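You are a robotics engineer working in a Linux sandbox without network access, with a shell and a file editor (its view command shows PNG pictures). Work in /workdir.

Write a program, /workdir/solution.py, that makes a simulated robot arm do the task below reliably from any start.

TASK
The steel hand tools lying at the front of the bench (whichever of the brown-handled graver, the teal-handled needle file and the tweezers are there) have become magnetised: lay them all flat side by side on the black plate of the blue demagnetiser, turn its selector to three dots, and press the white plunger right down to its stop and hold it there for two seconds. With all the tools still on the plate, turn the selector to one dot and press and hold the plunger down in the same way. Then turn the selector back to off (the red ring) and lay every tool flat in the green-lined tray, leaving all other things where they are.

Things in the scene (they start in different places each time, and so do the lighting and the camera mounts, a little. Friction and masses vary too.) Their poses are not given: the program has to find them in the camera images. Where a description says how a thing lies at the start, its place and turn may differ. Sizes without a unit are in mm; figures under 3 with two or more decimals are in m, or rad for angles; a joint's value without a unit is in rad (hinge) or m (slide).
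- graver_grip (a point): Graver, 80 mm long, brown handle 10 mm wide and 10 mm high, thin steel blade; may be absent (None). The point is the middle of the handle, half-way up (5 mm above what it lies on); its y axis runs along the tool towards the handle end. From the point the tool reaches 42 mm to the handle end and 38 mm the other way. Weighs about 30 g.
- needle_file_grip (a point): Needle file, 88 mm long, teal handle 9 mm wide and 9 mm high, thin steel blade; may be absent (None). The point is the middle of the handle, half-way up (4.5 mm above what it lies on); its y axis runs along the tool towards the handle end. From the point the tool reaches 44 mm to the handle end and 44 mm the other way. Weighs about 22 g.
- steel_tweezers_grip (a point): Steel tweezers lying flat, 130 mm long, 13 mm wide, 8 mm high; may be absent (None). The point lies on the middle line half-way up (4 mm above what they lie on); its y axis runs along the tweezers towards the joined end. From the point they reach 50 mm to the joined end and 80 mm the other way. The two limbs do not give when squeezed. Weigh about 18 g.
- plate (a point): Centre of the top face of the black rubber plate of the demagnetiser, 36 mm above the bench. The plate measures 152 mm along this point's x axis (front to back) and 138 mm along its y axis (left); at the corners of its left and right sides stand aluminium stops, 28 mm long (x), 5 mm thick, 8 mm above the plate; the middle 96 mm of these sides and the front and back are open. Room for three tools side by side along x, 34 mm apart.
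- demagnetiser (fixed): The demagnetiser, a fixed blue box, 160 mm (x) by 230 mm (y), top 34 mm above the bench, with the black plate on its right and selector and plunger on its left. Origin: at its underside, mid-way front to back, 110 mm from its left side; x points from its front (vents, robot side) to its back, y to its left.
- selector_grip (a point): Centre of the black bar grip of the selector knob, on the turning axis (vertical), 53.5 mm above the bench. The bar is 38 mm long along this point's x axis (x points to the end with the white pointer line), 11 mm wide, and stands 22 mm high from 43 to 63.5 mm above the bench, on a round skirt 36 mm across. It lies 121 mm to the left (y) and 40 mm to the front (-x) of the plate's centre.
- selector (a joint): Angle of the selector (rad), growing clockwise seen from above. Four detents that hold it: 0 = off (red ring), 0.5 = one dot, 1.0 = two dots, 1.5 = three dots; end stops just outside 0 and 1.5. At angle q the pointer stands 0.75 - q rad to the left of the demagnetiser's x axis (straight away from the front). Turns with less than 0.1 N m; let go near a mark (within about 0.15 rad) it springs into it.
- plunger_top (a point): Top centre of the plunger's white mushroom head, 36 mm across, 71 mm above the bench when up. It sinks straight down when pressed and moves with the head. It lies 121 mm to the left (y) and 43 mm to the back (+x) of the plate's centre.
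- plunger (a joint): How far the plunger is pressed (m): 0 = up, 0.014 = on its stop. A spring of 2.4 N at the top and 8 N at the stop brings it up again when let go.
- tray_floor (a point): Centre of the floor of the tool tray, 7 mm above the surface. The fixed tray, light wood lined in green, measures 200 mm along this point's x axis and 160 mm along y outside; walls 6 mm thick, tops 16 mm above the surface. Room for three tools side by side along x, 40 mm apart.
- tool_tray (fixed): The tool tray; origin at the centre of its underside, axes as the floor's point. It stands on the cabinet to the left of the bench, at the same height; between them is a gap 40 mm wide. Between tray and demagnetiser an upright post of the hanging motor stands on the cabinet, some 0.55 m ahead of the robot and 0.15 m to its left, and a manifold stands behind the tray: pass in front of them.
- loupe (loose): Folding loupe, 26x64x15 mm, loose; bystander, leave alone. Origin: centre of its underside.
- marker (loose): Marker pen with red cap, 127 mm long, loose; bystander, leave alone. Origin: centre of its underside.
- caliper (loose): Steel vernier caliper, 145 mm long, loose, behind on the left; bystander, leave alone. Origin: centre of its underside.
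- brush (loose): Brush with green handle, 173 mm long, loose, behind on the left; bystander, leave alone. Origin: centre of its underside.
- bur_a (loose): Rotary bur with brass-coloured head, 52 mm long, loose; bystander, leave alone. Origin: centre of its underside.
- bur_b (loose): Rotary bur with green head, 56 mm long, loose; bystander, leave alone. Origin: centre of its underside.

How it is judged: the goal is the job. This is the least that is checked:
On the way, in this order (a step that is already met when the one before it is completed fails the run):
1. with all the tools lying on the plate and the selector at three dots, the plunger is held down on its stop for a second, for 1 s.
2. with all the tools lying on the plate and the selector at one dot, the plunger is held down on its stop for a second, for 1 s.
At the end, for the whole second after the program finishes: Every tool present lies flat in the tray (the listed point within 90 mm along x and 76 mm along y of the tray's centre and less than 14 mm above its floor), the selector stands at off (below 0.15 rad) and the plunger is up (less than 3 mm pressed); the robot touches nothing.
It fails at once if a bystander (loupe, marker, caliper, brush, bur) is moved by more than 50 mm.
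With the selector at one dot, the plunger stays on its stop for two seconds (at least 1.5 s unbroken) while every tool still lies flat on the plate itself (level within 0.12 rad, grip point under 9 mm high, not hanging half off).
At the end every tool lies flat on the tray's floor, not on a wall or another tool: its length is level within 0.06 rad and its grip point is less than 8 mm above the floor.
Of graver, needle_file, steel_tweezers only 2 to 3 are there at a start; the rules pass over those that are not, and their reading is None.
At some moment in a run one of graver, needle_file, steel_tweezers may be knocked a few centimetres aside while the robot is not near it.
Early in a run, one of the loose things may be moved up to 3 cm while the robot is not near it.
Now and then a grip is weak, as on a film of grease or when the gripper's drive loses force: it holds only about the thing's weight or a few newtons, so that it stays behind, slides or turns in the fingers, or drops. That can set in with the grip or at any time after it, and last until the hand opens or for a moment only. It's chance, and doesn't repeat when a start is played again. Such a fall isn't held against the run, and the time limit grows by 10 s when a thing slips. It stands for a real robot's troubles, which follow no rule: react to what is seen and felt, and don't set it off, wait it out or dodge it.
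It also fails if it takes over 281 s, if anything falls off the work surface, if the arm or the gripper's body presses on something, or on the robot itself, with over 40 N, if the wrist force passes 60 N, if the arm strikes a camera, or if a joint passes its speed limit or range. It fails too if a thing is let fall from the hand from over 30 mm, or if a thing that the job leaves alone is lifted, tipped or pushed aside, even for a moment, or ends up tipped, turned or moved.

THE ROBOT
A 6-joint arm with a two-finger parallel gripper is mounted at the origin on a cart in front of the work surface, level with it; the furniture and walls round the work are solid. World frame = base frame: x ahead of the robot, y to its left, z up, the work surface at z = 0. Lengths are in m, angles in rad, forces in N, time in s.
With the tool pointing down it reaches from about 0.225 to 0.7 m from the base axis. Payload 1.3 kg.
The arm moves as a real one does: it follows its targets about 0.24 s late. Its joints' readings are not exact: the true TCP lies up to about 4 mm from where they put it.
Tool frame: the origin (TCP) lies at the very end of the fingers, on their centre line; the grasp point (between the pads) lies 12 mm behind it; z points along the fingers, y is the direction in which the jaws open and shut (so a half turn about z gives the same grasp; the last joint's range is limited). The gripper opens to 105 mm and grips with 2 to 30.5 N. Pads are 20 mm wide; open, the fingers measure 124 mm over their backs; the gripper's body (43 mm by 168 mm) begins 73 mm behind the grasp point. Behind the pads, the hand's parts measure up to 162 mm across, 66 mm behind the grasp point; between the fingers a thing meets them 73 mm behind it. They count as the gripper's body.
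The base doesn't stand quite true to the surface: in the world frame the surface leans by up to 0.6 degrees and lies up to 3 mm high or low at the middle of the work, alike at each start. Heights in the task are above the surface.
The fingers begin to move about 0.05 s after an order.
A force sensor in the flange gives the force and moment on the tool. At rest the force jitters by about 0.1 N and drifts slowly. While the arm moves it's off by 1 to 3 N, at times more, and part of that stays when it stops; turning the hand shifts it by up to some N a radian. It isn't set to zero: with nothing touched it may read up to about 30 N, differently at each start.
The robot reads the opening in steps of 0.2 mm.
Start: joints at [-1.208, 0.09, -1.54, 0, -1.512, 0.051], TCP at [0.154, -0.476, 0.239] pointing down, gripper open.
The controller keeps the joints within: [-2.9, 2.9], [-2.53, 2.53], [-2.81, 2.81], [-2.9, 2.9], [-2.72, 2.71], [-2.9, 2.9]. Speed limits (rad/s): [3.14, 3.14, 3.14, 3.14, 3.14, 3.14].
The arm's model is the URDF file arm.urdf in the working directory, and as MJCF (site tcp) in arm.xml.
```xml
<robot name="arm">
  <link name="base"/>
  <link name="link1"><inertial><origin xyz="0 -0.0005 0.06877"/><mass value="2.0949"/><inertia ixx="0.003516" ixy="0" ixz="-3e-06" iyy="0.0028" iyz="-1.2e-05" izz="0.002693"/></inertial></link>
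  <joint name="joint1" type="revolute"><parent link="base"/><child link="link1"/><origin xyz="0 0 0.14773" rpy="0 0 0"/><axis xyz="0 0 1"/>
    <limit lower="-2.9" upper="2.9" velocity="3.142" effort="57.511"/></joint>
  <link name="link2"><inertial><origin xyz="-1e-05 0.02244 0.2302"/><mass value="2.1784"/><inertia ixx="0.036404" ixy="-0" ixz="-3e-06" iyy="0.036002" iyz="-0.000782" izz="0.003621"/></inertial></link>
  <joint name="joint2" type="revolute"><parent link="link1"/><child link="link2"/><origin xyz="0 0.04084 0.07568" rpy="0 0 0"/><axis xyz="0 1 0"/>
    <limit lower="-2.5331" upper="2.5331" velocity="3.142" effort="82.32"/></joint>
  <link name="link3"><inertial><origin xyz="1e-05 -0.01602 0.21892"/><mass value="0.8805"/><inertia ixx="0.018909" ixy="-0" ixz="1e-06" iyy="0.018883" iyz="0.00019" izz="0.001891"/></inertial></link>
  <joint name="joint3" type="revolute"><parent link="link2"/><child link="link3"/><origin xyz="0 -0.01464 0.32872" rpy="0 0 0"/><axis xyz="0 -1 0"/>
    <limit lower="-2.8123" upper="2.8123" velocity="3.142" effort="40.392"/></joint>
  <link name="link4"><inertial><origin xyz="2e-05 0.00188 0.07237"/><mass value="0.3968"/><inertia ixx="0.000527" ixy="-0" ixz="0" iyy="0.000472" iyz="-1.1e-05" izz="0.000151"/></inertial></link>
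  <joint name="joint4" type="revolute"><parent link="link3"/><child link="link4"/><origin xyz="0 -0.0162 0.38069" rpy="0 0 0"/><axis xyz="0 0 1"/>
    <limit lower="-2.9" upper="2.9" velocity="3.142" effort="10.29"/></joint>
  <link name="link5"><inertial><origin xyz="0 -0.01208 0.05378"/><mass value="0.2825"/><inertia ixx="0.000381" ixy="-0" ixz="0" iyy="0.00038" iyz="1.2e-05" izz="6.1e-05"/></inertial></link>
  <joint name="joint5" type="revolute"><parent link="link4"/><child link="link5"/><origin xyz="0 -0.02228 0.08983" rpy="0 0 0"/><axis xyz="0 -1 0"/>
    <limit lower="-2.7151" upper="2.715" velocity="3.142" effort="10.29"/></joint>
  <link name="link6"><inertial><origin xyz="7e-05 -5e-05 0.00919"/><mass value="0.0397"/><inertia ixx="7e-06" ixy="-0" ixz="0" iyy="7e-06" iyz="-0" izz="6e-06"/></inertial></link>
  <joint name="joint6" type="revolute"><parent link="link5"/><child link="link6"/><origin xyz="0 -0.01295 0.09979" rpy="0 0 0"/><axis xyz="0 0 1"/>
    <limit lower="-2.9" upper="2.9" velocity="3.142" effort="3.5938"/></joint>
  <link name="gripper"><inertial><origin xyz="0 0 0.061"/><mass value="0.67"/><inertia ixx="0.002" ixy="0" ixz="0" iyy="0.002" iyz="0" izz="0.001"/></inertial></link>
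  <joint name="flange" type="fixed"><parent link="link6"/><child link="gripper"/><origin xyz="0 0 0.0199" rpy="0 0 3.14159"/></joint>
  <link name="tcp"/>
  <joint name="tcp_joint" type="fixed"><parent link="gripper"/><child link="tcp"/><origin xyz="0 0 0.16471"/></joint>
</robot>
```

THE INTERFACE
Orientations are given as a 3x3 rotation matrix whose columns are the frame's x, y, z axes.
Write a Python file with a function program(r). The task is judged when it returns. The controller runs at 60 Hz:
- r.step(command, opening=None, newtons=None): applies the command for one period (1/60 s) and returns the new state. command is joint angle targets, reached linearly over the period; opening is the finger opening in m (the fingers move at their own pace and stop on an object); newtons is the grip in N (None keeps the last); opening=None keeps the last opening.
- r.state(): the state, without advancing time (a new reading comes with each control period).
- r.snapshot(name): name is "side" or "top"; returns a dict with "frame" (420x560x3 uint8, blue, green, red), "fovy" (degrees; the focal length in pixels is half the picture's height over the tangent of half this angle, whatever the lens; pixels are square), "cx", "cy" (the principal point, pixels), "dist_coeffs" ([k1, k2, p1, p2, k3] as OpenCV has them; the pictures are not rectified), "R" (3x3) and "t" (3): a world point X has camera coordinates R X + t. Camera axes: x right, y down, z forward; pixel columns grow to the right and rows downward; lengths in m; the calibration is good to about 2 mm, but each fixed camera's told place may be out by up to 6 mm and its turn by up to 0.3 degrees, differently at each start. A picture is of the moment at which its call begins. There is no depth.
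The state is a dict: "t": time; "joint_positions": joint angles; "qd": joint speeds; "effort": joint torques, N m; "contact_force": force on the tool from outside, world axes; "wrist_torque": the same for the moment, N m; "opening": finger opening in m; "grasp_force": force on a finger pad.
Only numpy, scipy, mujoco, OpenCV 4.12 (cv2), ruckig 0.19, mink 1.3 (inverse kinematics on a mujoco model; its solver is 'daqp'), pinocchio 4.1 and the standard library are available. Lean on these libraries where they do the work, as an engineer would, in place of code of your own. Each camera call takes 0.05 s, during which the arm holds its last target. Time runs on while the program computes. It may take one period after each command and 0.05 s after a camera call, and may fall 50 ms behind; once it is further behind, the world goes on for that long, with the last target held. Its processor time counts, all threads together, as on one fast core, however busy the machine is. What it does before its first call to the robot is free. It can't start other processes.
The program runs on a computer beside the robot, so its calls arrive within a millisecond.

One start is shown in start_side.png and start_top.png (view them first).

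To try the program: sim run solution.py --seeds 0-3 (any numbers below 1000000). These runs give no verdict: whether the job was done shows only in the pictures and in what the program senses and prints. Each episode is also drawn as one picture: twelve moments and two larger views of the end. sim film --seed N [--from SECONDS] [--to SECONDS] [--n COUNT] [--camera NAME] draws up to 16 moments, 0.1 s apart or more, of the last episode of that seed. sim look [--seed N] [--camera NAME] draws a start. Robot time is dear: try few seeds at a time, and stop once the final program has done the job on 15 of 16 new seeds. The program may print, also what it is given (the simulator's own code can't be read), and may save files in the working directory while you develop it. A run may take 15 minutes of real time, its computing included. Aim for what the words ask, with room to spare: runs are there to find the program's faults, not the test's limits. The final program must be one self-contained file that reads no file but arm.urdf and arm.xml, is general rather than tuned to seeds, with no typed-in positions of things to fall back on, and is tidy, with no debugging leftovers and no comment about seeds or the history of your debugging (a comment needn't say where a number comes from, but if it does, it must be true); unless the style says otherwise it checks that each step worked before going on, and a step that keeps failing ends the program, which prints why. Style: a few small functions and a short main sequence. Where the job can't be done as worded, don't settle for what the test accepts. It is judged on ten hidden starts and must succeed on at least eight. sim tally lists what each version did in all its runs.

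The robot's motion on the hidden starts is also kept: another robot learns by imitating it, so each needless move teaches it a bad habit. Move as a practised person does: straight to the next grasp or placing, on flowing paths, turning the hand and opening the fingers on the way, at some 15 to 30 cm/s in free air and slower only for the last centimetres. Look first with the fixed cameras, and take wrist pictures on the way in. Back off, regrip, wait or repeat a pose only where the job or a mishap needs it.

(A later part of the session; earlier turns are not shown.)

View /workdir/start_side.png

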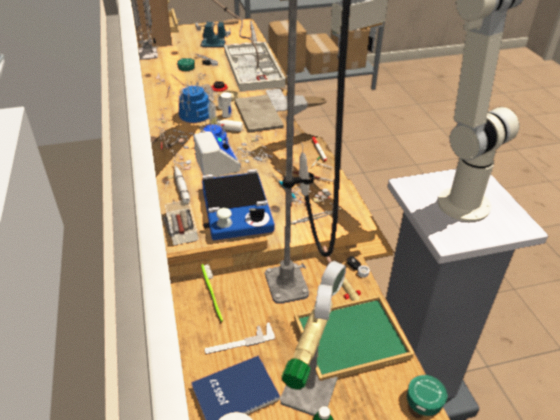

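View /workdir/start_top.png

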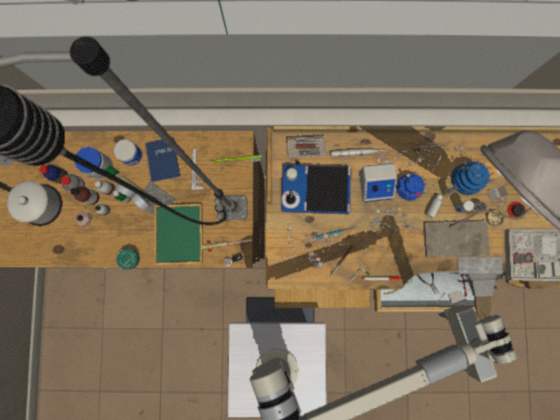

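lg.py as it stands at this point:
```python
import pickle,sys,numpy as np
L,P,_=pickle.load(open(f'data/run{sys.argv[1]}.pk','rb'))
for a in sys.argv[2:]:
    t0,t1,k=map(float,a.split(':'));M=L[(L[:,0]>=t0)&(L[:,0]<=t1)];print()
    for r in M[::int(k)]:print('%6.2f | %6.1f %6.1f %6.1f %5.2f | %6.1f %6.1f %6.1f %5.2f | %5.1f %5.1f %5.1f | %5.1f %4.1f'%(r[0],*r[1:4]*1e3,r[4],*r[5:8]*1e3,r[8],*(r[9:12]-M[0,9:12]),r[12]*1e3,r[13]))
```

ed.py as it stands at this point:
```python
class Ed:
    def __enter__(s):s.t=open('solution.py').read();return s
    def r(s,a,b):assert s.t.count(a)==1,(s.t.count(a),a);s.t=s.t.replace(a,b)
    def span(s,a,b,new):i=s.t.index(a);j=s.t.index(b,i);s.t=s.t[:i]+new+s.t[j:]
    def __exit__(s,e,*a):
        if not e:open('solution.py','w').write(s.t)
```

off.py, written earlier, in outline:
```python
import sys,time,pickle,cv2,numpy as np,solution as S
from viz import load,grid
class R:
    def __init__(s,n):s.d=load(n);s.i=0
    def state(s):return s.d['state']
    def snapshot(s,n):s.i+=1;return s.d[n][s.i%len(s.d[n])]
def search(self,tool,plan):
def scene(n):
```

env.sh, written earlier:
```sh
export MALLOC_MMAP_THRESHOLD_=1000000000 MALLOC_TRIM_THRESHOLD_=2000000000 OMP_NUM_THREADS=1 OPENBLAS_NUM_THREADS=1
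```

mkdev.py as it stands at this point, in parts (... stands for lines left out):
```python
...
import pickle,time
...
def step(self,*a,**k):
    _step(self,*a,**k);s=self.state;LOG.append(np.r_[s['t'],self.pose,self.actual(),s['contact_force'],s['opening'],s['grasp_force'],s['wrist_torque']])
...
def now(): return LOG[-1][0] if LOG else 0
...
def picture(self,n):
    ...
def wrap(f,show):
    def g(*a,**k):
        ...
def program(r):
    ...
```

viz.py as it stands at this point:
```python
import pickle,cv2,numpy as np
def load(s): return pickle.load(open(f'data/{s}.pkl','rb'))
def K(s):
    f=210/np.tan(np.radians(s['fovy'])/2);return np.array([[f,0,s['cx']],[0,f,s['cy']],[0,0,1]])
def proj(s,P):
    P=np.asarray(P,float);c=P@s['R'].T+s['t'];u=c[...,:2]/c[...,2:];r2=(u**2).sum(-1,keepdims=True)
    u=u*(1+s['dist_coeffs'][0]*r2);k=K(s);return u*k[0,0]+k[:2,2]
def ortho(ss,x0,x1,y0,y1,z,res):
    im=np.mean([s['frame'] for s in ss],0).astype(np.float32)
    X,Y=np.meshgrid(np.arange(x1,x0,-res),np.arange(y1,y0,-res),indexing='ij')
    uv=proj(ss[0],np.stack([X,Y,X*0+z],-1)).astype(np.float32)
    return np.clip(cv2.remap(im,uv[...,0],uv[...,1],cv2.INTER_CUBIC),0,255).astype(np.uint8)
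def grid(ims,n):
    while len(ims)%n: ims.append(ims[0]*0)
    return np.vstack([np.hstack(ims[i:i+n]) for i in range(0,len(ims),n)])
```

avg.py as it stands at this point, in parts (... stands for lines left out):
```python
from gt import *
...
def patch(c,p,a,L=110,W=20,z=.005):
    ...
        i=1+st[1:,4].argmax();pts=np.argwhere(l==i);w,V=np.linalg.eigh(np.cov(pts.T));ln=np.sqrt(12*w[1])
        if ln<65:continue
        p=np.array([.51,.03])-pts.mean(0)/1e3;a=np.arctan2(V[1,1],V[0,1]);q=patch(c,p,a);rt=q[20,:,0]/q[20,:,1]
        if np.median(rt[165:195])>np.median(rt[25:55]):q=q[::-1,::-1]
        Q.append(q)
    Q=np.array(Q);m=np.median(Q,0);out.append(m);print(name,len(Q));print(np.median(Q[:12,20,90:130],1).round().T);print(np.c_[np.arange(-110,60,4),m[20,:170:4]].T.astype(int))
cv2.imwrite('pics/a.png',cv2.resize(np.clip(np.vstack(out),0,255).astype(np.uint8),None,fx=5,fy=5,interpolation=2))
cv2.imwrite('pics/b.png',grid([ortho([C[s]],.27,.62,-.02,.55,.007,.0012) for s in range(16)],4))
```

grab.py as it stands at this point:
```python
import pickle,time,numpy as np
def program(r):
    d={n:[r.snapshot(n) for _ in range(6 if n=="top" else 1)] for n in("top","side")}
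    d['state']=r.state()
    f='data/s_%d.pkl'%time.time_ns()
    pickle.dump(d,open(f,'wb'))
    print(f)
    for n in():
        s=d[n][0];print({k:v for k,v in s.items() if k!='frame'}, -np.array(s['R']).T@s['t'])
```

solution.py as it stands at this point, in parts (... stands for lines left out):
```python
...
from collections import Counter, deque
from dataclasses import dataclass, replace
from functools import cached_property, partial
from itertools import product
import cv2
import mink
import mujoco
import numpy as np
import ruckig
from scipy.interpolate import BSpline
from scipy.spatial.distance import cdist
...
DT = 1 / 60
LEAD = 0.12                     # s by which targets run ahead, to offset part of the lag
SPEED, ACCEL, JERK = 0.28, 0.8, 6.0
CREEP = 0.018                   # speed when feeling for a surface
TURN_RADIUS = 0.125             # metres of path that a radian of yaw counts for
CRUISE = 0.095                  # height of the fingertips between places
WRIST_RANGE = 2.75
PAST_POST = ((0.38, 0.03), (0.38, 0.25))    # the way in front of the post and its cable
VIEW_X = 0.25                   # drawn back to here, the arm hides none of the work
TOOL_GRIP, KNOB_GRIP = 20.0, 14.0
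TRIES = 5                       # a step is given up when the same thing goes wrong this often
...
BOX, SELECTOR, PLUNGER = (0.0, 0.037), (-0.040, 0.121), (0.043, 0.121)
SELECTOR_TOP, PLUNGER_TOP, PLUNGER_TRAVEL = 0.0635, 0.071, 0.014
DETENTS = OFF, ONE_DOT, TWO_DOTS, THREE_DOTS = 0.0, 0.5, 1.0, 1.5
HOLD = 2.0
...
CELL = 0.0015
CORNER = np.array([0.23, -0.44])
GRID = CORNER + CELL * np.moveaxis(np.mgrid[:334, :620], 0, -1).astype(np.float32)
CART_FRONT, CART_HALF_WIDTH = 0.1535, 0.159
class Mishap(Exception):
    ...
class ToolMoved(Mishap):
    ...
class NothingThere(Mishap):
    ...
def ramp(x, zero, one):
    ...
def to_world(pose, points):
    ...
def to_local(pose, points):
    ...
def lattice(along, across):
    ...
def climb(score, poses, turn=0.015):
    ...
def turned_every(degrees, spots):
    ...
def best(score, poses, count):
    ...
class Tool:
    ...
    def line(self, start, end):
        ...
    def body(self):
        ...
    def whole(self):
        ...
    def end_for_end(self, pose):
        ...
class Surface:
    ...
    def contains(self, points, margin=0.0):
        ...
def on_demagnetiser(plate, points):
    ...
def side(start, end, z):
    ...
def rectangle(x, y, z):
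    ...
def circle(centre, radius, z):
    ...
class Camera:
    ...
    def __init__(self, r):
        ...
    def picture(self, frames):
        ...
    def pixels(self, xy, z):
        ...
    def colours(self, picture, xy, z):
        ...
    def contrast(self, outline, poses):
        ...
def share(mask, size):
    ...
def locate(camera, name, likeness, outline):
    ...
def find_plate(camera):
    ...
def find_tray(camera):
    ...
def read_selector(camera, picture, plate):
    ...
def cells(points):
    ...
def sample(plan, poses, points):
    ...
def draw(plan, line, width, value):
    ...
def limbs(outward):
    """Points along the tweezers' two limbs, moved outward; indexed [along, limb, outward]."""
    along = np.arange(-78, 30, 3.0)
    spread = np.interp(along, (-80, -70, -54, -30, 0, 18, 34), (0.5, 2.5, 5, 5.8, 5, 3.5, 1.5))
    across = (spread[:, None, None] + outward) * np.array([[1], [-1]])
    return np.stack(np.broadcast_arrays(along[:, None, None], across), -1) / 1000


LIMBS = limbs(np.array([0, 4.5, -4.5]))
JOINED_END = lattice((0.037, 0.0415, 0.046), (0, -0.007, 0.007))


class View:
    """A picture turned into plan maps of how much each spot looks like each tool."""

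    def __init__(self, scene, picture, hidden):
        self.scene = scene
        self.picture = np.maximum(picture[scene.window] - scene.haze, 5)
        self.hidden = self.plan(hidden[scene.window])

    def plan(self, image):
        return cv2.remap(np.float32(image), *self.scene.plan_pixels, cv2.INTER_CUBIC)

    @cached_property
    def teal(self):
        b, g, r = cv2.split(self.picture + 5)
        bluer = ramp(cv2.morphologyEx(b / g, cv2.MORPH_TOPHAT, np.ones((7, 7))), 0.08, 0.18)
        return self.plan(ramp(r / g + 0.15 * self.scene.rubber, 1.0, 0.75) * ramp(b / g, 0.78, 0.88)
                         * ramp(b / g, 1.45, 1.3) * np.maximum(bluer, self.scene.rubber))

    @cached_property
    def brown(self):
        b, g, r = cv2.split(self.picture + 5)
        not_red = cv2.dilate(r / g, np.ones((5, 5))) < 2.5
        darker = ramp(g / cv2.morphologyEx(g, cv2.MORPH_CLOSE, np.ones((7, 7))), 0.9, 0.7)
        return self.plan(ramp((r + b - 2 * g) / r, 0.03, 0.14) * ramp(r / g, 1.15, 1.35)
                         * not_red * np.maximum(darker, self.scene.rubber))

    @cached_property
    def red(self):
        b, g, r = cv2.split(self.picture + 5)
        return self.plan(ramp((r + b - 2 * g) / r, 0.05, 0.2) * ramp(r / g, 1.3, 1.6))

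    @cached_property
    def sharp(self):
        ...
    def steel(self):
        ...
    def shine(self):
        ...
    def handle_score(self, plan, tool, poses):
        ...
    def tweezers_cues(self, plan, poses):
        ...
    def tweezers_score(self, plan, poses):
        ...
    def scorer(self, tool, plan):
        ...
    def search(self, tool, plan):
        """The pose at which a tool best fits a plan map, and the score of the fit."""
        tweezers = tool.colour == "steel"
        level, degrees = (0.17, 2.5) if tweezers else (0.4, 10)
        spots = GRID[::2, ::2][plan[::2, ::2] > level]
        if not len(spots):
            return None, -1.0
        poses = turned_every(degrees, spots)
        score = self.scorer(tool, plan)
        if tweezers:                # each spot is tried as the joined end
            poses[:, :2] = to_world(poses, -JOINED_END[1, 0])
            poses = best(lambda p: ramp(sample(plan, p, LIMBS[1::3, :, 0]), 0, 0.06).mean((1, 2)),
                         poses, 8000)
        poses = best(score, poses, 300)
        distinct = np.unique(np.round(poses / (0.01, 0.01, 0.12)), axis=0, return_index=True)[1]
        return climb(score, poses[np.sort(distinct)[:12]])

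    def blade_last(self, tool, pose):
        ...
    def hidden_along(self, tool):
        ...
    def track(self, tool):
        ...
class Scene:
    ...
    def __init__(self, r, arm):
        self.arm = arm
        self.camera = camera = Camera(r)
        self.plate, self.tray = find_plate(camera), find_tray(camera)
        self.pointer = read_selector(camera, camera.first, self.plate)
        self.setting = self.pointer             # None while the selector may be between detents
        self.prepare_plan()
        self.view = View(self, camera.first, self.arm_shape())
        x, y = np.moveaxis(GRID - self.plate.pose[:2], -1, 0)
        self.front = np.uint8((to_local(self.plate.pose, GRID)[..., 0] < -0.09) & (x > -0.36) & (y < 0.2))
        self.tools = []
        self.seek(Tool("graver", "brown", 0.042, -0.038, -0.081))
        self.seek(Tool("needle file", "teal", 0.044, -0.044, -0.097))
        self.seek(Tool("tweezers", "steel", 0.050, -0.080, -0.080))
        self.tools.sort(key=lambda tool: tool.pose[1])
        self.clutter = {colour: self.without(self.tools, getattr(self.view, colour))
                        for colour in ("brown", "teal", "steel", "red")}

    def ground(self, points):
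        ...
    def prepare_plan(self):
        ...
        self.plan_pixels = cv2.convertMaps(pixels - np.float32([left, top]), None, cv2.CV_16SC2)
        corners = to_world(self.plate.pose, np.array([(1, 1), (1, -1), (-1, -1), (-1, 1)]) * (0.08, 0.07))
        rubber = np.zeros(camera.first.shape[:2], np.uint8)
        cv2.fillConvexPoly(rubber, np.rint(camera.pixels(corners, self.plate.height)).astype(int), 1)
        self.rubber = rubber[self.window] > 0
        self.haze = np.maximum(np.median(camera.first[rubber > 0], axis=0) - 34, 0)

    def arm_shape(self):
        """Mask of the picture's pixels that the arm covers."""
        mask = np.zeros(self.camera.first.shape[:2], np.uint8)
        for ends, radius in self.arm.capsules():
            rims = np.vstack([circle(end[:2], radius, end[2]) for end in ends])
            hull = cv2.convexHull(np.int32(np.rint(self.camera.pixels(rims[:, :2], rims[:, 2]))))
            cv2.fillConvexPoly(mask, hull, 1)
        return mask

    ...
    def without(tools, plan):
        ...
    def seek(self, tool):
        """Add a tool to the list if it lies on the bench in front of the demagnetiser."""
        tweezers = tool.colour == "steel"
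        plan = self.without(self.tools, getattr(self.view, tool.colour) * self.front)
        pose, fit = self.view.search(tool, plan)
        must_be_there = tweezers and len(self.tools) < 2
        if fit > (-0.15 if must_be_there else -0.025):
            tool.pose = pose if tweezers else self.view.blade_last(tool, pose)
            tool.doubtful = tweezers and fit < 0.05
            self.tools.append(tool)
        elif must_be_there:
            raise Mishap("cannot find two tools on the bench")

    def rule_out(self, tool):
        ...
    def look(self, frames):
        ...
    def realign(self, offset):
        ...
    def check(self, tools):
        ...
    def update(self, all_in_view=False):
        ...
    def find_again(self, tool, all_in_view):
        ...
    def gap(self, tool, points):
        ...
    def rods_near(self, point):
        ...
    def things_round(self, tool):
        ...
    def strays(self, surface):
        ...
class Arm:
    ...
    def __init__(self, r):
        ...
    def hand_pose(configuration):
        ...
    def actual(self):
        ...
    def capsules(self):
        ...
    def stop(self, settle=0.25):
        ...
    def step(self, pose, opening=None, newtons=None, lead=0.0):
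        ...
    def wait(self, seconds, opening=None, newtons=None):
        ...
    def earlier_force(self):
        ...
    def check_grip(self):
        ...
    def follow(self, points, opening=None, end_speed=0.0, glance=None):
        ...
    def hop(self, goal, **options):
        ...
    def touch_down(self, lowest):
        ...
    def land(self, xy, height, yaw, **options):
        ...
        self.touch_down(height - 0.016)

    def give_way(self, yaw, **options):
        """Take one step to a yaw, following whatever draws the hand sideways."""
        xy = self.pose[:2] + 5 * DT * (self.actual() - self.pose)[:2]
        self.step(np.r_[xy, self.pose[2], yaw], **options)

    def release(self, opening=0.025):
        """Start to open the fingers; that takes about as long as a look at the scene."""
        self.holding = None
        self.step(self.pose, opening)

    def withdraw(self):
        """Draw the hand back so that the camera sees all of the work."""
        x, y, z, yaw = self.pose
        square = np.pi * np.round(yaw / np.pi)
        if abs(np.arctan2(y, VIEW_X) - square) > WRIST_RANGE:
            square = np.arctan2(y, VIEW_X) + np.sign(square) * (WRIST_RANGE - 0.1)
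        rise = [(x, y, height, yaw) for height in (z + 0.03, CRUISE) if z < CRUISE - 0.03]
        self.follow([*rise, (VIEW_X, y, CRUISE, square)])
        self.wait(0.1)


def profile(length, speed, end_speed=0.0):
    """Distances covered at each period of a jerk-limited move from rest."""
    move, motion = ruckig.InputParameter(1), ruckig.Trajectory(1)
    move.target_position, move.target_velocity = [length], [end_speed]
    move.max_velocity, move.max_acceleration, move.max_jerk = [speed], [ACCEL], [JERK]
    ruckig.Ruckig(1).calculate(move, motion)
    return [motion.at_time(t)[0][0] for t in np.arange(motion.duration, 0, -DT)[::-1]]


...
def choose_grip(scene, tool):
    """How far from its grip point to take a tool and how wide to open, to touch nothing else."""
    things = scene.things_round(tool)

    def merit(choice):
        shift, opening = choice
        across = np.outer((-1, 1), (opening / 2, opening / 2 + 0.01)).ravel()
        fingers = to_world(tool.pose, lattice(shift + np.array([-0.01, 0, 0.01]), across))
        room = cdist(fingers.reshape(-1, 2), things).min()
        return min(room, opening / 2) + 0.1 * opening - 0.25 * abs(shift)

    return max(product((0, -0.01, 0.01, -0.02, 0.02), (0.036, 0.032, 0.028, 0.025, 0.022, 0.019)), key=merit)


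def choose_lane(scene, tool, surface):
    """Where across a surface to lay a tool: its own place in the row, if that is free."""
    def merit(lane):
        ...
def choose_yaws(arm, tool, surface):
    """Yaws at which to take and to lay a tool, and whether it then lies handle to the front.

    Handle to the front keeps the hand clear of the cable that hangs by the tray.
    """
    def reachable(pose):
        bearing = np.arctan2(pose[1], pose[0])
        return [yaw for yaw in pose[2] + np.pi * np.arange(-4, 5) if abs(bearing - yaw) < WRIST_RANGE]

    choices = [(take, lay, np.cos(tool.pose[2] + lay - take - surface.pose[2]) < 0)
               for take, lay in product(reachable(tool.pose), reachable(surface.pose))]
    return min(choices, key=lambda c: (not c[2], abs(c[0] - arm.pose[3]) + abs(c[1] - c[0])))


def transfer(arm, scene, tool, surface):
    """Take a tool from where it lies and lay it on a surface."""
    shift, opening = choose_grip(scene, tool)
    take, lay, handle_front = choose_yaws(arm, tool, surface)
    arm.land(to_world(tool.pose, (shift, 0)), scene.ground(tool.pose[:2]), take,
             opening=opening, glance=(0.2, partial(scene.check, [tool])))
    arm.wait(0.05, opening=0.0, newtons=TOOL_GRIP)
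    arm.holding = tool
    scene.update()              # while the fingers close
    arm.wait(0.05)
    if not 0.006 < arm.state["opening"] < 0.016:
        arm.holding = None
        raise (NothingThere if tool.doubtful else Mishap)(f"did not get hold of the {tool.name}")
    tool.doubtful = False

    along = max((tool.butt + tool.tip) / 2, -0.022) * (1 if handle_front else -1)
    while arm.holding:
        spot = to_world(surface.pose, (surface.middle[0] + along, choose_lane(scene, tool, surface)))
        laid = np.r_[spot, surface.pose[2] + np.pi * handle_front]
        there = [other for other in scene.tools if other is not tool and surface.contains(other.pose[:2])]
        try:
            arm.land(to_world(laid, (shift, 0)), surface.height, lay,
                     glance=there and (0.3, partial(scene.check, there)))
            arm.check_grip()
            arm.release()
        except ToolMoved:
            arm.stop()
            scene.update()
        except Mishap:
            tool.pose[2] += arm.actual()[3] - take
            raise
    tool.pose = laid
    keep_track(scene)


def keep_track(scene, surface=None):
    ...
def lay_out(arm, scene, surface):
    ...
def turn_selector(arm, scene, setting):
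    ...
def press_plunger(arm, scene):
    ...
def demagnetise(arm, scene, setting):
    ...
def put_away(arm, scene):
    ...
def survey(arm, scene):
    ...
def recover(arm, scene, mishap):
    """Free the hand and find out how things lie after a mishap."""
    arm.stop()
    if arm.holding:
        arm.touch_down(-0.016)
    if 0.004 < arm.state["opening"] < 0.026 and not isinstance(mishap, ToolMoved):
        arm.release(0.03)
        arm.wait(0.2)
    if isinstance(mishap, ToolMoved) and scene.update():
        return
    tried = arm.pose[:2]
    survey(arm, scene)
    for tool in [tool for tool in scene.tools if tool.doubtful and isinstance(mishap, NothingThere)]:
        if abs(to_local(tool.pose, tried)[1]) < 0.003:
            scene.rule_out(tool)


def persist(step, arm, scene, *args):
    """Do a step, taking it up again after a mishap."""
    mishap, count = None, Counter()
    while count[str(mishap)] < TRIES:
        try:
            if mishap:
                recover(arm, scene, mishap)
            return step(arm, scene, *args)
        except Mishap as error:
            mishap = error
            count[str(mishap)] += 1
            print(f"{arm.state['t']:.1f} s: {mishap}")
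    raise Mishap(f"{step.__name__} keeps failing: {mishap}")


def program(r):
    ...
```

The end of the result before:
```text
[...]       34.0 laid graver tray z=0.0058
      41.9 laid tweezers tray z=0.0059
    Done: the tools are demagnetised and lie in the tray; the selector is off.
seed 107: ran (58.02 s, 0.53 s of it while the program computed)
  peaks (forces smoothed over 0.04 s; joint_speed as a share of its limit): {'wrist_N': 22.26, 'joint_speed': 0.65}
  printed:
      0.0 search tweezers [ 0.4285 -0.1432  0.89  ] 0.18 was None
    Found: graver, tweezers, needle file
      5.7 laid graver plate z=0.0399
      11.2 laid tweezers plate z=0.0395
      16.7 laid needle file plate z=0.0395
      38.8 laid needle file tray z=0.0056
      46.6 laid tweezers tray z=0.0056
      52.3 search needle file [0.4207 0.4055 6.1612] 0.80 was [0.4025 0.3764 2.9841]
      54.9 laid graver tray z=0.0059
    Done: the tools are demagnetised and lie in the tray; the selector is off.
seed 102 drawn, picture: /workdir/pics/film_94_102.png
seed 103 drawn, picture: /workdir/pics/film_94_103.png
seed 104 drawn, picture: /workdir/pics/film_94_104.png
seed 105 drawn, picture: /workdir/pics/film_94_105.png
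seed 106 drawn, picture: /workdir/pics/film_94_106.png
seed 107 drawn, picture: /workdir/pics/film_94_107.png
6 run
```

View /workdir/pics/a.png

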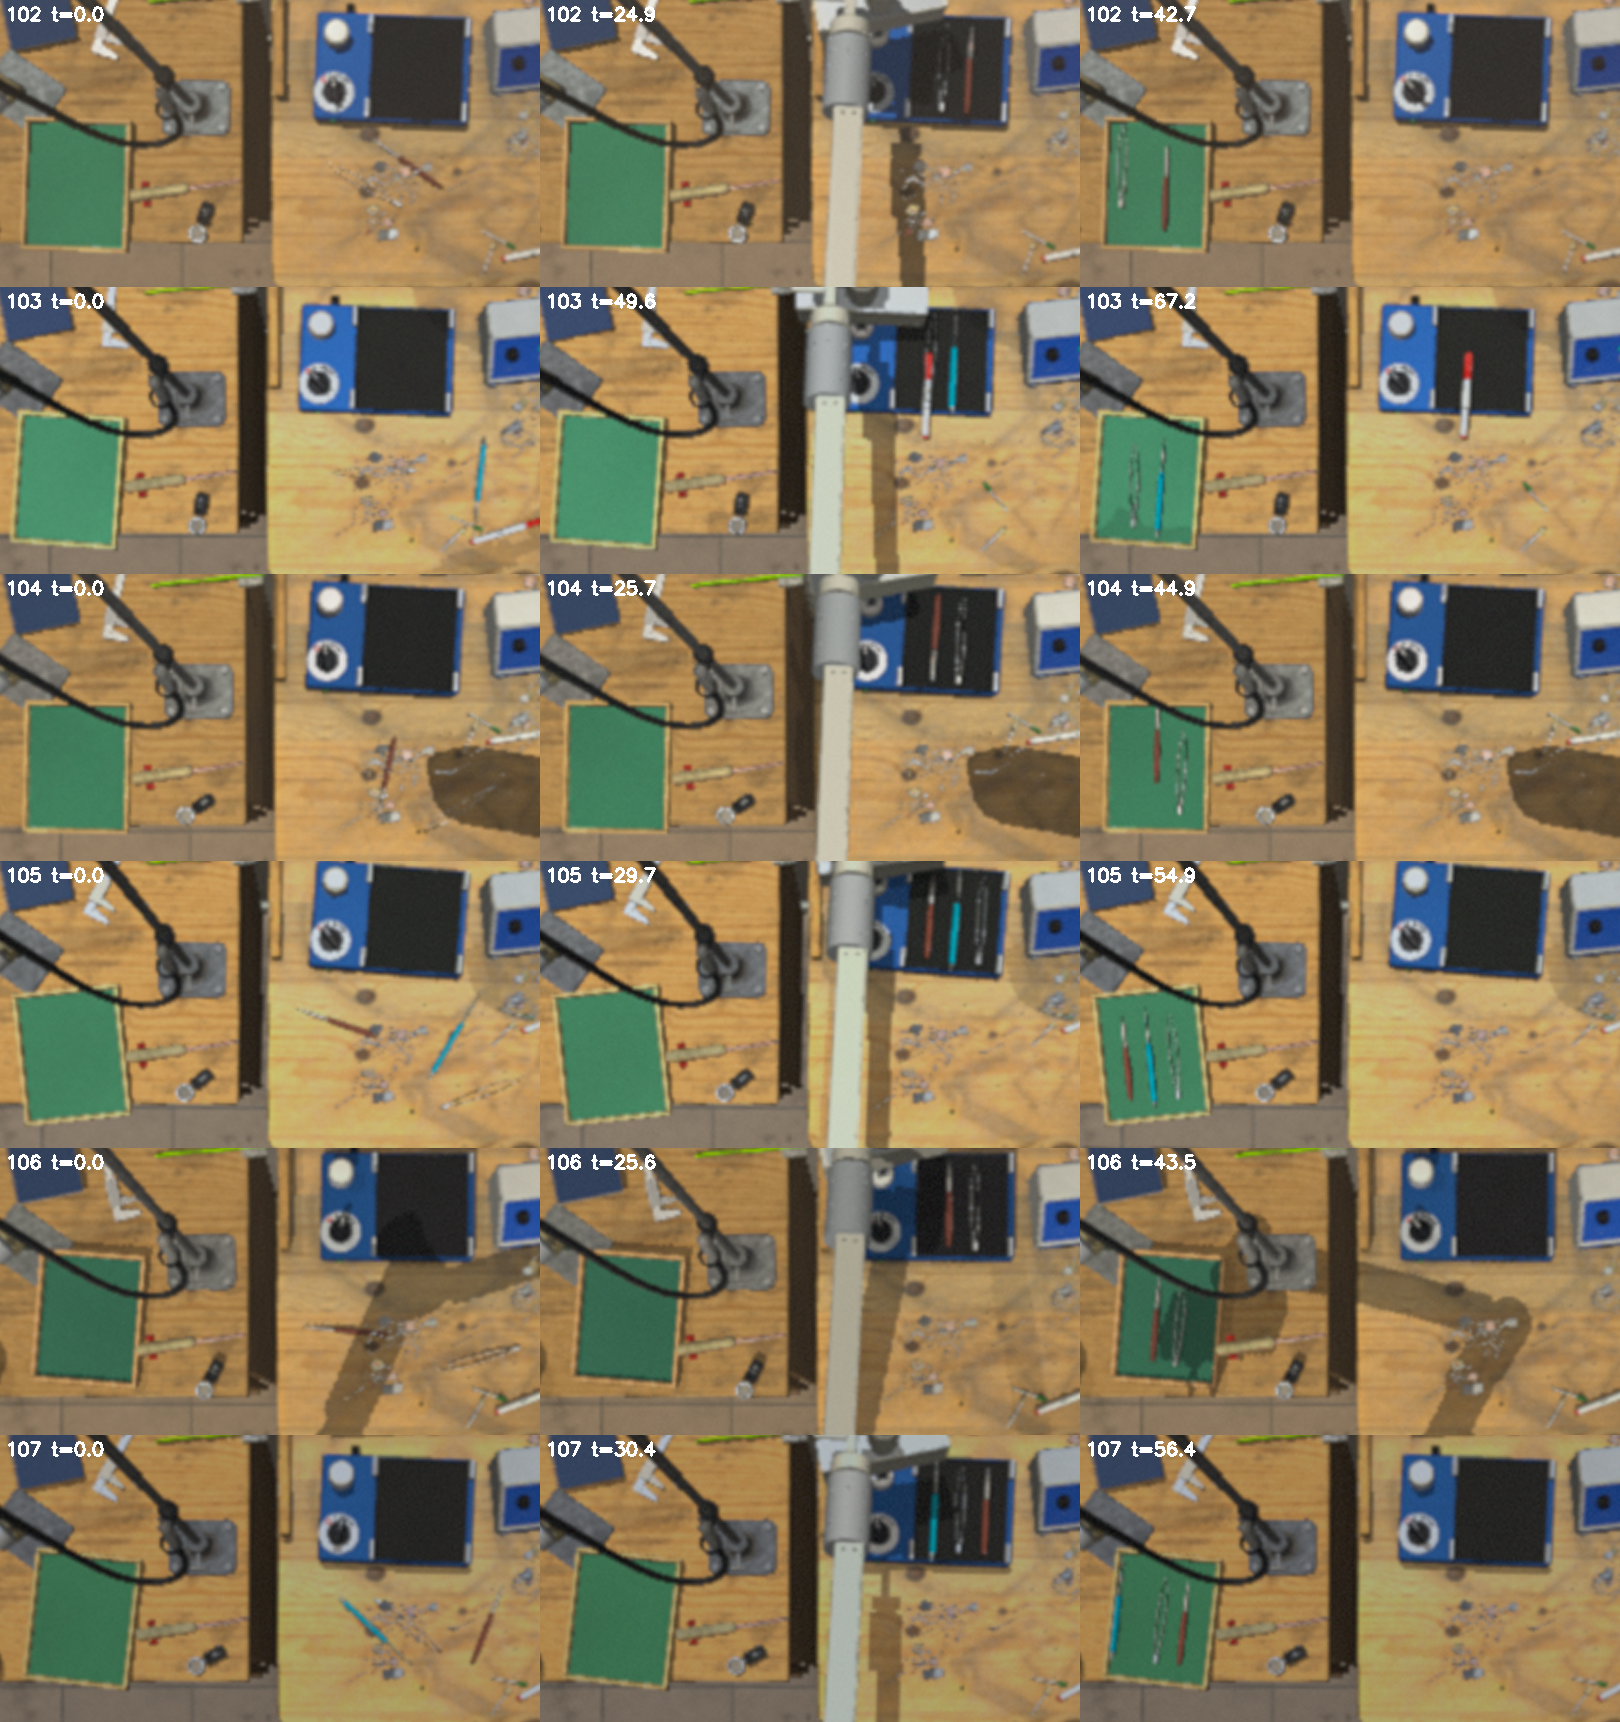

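```bash
cd /workdir; . ./env.sh; python3 lg.py 103 8.2:9.3:4; python3 - <<'E'
from viz import *
L,P,lens=pickle.load(open('data/run103.pk','rb'));print([(round(p[0],1),p[3]) for p in P])
ims=[]
for p in [P[0]]+[p for p in P if 10<p[0]<11 and p[3]==4]+[P[-1]]:
    ims.append(np.clip((ortho([dict(lens,frame=p[1])],.24,.52,-.40,-.04,.005,.00055)-60.)*1.6,0,255).astype(np.uint8))
ims+=[np.clip(128+2.*(i*1.-ims[2]),0,255).astype(np.uint8) for i in ims[:2]]
cv2.imwrite('pics/a.png',grid(ims,3))
E
```

View /workdir/pics/a.png

```text

  8.21 |  439.9 -146.8   45.9  1.65 |  451.0 -148.1   73.7  1.56 |   0.0   0.0   0.0 |  36.0  0.0
  8.28 |  439.3 -146.7   31.5  1.66 |  446.8 -147.0   60.9  1.61 |   0.3   0.9  -1.0 |  36.0  0.0
  8.34 |  439.2 -146.7   20.5  1.66 |  445.0 -146.5   47.5  1.64 |  -0.4   0.9  -1.5 |  36.0  0.0
  8.41 |  439.1 -146.7   13.1  1.66 |  444.0 -146.2   35.0  1.66 |   0.2   1.3  -1.1 |  36.0  0.0
  8.47 |  439.1 -146.7    9.1  1.66 |  443.5 -146.1   25.3  1.66 |   0.9   0.6  -1.2 |  36.0  0.0
  8.54 |  439.1 -146.7    7.3  1.66 |  443.0 -146.1   18.2  1.66 |   0.4   1.8  -1.6 |  36.0  0.0
  8.61 |  439.1 -146.7    6.1  1.66 |  442.2 -146.2   13.5  1.66 |   0.3   0.7  -1.3 |  36.0  0.0
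  8.68 |  439.1 -146.7    4.9  1.66 |  441.6 -146.3   10.5  1.66 |   0.7   1.1  -1.8 |  36.0  0.0
  8.74 |  439.1 -146.7    3.7  1.66 |  441.1 -146.5    8.2  1.66 |   0.8   0.9  -1.1 |  36.0  0.0
  8.81 |  439.1 -146.7   17.5  1.66 |  441.1 -146.7    7.2  1.66 |  -1.0   2.3   7.0 |  36.0  5.2
  8.88 |  439.1 -146.7   17.5  1.66 |  441.0 -146.7    7.2  1.66 |   0.6   1.5   6.4 |  36.0  4.6
  8.94 |  439.1 -146.7    8.5  1.66 |  439.1 -146.5    7.3  1.66 |   0.4   0.6  -1.6 |  36.0  0.1
  9.21 |  439.1 -146.7    8.5  1.66 |  439.0 -146.7    9.0  1.66 |   2.0   1.2   2.4 |   1.5  2.2
  9.28 |  439.1 -146.7    8.5  1.66 |  439.1 -146.7    9.0  1.66 |   1.3   1.5   2.1 |   0.5  2.0
[(0, 6), (np.float64(1.8), 1), (np.float64(3.5), 4), (np.float64(6.7), 4), (np.float64(9.0), 4), (np.float64(10.9), 2), (np.float64(10.9), 4), (np.float64(13.8), 4), (np.float64(15.5), 2), (np.float64(15.5), 4), (np.float64(17.9), 4), (np.float64(19.4), 2), (np.float64(19.4), 4), (np.float64(22.4), 4), (np.float64(25.3), 4), (np.float64(28.6), 4), (np.float64(32.8), 4), (np.float64(35.6), 4), (np.float64(39.8), 4), (np.float64(40.4), 4), (np.float64(43.0), 4), (np.float64(45.2), 4), (np.float64(49.6), 4), (np.float64(52.0), 4), (np.float64(54.1), 4), (np.float64(58.0), 4), (np.float64(60.2), 1), (np.float64(61.8), 4), (np.float64(63.4), 1), (np.float64(65.8), 4), (np.float64(67.2), 2), (np.float64(67.2), 4)]
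```

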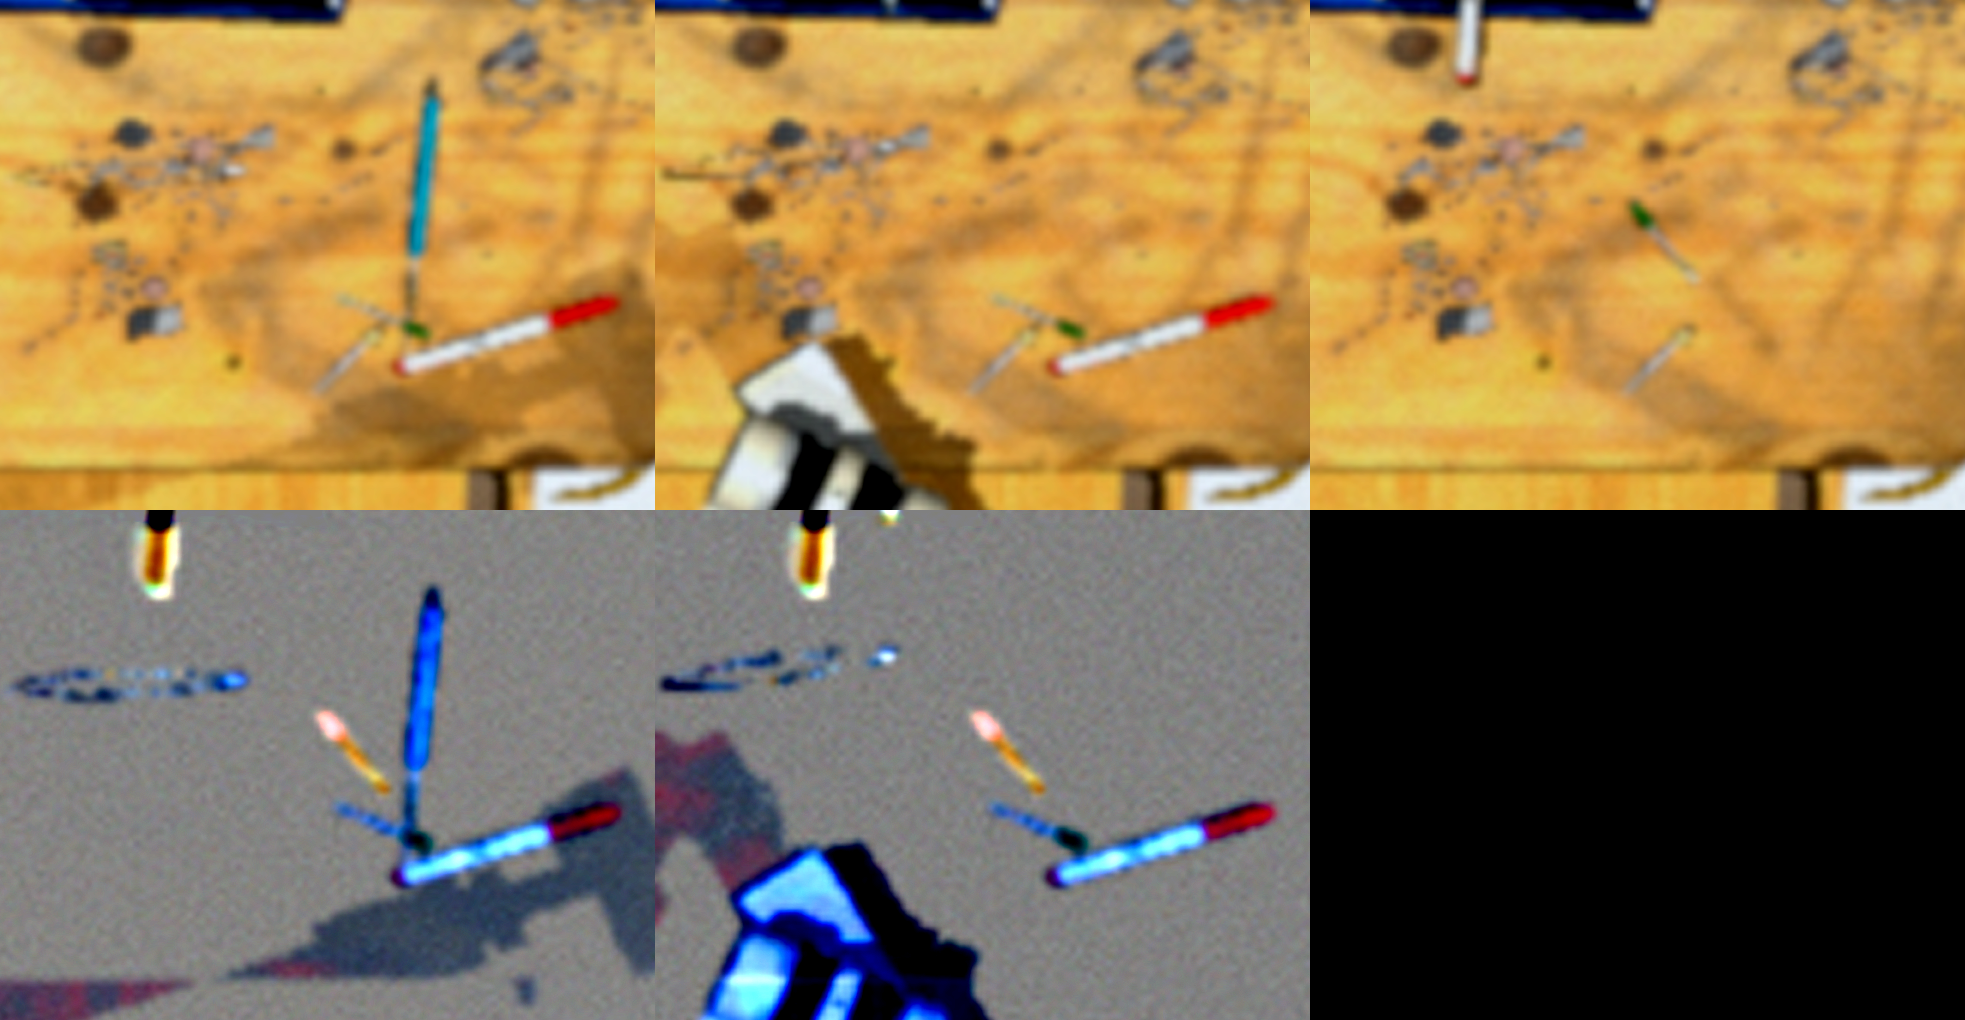

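```bash
cd /workdir; . ./env.sh; cat > e4.py <<'E'
from ed import Ed
with Ed() as e:
    e.span("        x, y = np.moveaxis(GRID - self.plate","        self.tools = []","        self.front = self.front_of_bench()\n")
    e.r("        self.view = View(self, camera.first, self.arm_shape())","        self.view = self.first_view = View(self, camera.first, self.arm_shape())")
    e.r("    def arm_shape(",'''    def front_of_bench(self):
        """Plan mask of the wooden top in front of the demagnetiser, less its very edge."""
        b, _, r = cv2.split(self.view.picture)
        wood = cv2.medianBlur(np.uint8(self.view.plan(b / r) < 0.68), 21)
        wood *= (to_local(self.plate.pose, GRID)[..., 0] < -0.085) & (GRID[..., 1] < self.plate.pose[1] + 0.21)
        outline = max(cv2.findContours(wood, cv2.RETR_EXTERNAL, cv2.CHAIN_APPROX_SIMPLE)[0],
                      key=cv2.contourArea)
        return cv2.erode(cv2.fillPoly(0 * wood, [outline], 1), np.ones((7, 7)), borderValue=0)

    def arm_shape(''')
    e.r('''        plan = self.without(self.tools, getattr(self.view, tool.colour) * self.front)
        pose, fit = self.view.search(tool, plan)
''','''        plan = self.without(self.first_tools, getattr(view, tool.colour) * self.front)
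        pose, fit = view.search(tool, plan)
''')
    e.r('''        tweezers = tool.colour == "steel"
        plan = self.without''','''        view, tweezers = self.first_view, tool.colour == "steel"
        plan = self.without''')
    e.r("self.view.blade_last","view.blade_last")
    e.r("            self.tools.append(tool)\n","            self.tools.append(tool)\n            if not tweezers:\n                self.first_tools.append(replace(tool))\n")
    e.r("        self.tools = []\n","        self.tools, self.first_tools = [], []\n")
    e.r('''        poses = best(score, poses, 300)
''','''            poses = poses[sample(self.marker, poses, LIMBS[::3, 0, 0]).mean(1) < 0.2]
        poses = best(score, poses, 300)
''')
    e.r('''    @cached_property
    def shine''','''    @cached_property
    def marker(self):
        """Mask of what is too large and too pale to be tweezers or swarf, with a margin."""
        _, labels, stats, _ = cv2.connectedComponentsWithStats(np.uint8(self.steel > 0.27))
        large = (labels > 0) & (stats[labels, cv2.CC_STAT_AREA] * CELL ** 2 > 500e-6)
        return cv2.dilate(np.float32(large), np.ones((11, 11)))

    @cached_property
    def shine''')
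    e.span("        square = np.pi * np.round","        rise =","        square = min(reachable_yaws((VIEW_X, y, 0)), key=lambda other: abs(other - yaw))\n")
    e.span("    def reachable(pose)","    choices =","")
    e.r("product(reachable(tool.pose), reachable(surface.pose))","product(reachable_yaws(tool.pose), reachable_yaws(surface.pose))")
    e.r("def profile(",'''def reachable_yaws(pose):
    """The yaws within the wrist's range that line the hand up with a flat pose."""
    bearing = np.arctan2(pose[1], pose[0])
    yaws = pose[2] % np.pi + np.pi * np.arange(-2, 2)
    return yaws[abs(bearing - yaws) < WRIST_RANGE]


def profile(''')
    e.r("    return max(product((0, -0.01, 0.01, -0.02, 0.02), (0.036, 0.032, 0.028, 0.025, 0.022, 0.019)), key=merit)",
'''    openings = [0.056, 0.046] * tool.doubtful + [0.036, 0.032, 0.028, 0.025, 0.022, 0.019]
    return max(product((0, -0.01, 0.01, -0.02, 0.02), openings), key=merit)''')
    e.r("tool.doubtful = tweezers and fit < 0.05","tool.doubtful = bool(tweezers and fit < 0.08)")
    e.r("    arm.wait(0.05, opening=0.0, newtons=TOOL_GRIP)\n","    on_bare_bench = arm.pose[2] < 0.0055\n    arm.wait(0.05, opening=0.0, newtons=TOOL_GRIP)\n")
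    e.r("    arm.wait(0.05)\n","    arm.settle_fingers()\n")
    e.r("    def release(",'''    def settle_fingers(self):
        for _ in range(20):
            before = self.state["opening"]
            self.wait(2 * DT)
            if abs(self.state["opening"] - before) < 0.0005:
                break

    def release(''')
    e.r('''        raise (NothingThere if tool.doubtful else Mishap)(f"did not get hold of the {tool.name}")''','''        if tool.doubtful and on_bare_bench and arm.state["opening"] < 0.002:
            raise NothingThere(f"found nothing where the {tool.name} seemed to lie")
        raise Mishap(f"did not get hold of the {tool.name}")''')
    e.r("    tried = arm.pose[:2]\n    survey(arm, scene)\n","    if isinstance(mishap, NothingThere):\n        scene.rule_out(next(tool for tool in scene.tools if tool.doubtful))\n    survey(arm, scene)\n")
    e.span("    for tool in [tool for tool in scene.tools if tool.doubtful and","\n\ndef persist","")
t=open('mkdev.py').read().replace("s['wrist_torque']]","s['wrist_torque'],self.planned.q,s['joint_positions']]");open('mkdev.py','w').write(t)
E
python3 e4.py && sed -i 's/6 if n=="top" else 1/6 if n=="top" else 0/' grab.py && sim run grab.py --seeds 72-99 > grab.log && sim run grab.py --seeds 100-179 >> grab.log; python3 - <<'E'
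import re,os
for s,f in re.findall(r'seed (\d+):.*?(data/s_\d+.pkl)',open('grab.log').read(),re.S): os.rename(f,f'data/{s}.pkl')
E
cat > val.py <<'E'
from off import *
import os
if not os.path.exists('data/med.npy'):
    A=np.array([scene(n).clutter['steel'][:220,:340] for n in range(31)],np.float16);np.save('data/med.npy',np.percentile(A,65,axis=0))
med=np.load('data/med.npy').astype(np.float32);R=[];ims=[];GT={}
for n in range(180):
    try:sc=scene(n)
    except S.Mishap as e:print(n,e);continue
    F=[f[0] for f in fits];p,plan=fits[2][1:];v=sc.view
    m=cv2.matchTemplate(np.minimum(plan[70:160,150:245],.3),np.minimum(med[74:156,154:241],.3),cv2.TM_CCOEFF);m=cv2.resize(m,None,fx=5,fy=5,interpolation=2);l=(np.array(cv2.minMaxLoc(m)[3])-2)/5-4
    bg=cv2.warpAffine(med,np.float32([[1,0,l[0]],[0,1,l[1]]]),plan.shape[::-1]);d=np.maximum(plan-np.maximum(bg-.02,0),0)
    g,gf=_s(v,S.Tool('t','steel',.05,-.08,-.08),d);e=np.r_[S.to_local(g,p[:2])*1e3,np.angle(np.exp(1j*(p[2]-g[2])))];GT[n]=(g,gf,p,F)
    bad=abs(e[0])>6 or abs(e[1])>3.5 or abs(e[2])>.08;odd=any(-.1<f<.25 for f in F[:2]);edge=any(S.sample(np.float32(sc.front),[t.pose],[(t.butt,0),(t.neck,0)]).min()<.5 for t in sc.tools)
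    if bad or F[2]<.06 or odd or edge:
        print(n,np.array(F),'gt %.2f'%gf,e,'BAD'*int(bad),'EDGE'*int(edge));im=pic(sc);im[sc.front==0]//=2;dd=cv2.cvtColor(np.clip(d*1100,0,255).astype(np.uint8),8)
        for u,c in((.058,(0,0,255)),(-.088,(255,128,0))):cv2.circle(dd,np.int32(S.cells(S.to_world(g,(u,0)))).tolist(),2,c,-1)
        im=np.hstack([x[::-1,::-1][130:,290:].copy() for x in(im,dd)]);cv2.putText(im,str(n),(5,195),0,.6,(255,255,255),2);ims.append(im)
pickle.dump(GT,open('data/gt2.pk','wb'));cv2.imwrite('pics/a.png',grid(ims[:30],3))
if ims[30:]:cv2.imwrite('pics/b.png',grid(ims[30:60],3))
E
time python3 val.py
```

View /workdir/pics/a.png

```text
Traceback (most recent call last):
  File "/workdir/val.py", line 12, in <module>
    g,gf=_s(v,S.Tool('t','steel',.05,-.08,-.08),d);e=np.r_[S.to_local(g,p[:2])*1e3,np.angle(np.exp(1j*(p[2]-g[2])))];GT[n]=(g,gf,p,F)
         ^^
NameError: name '_s' is not defined. Did you mean: 'os'?

real	0m13.616s
user	0m11.976s
sys	0m1.247s
```

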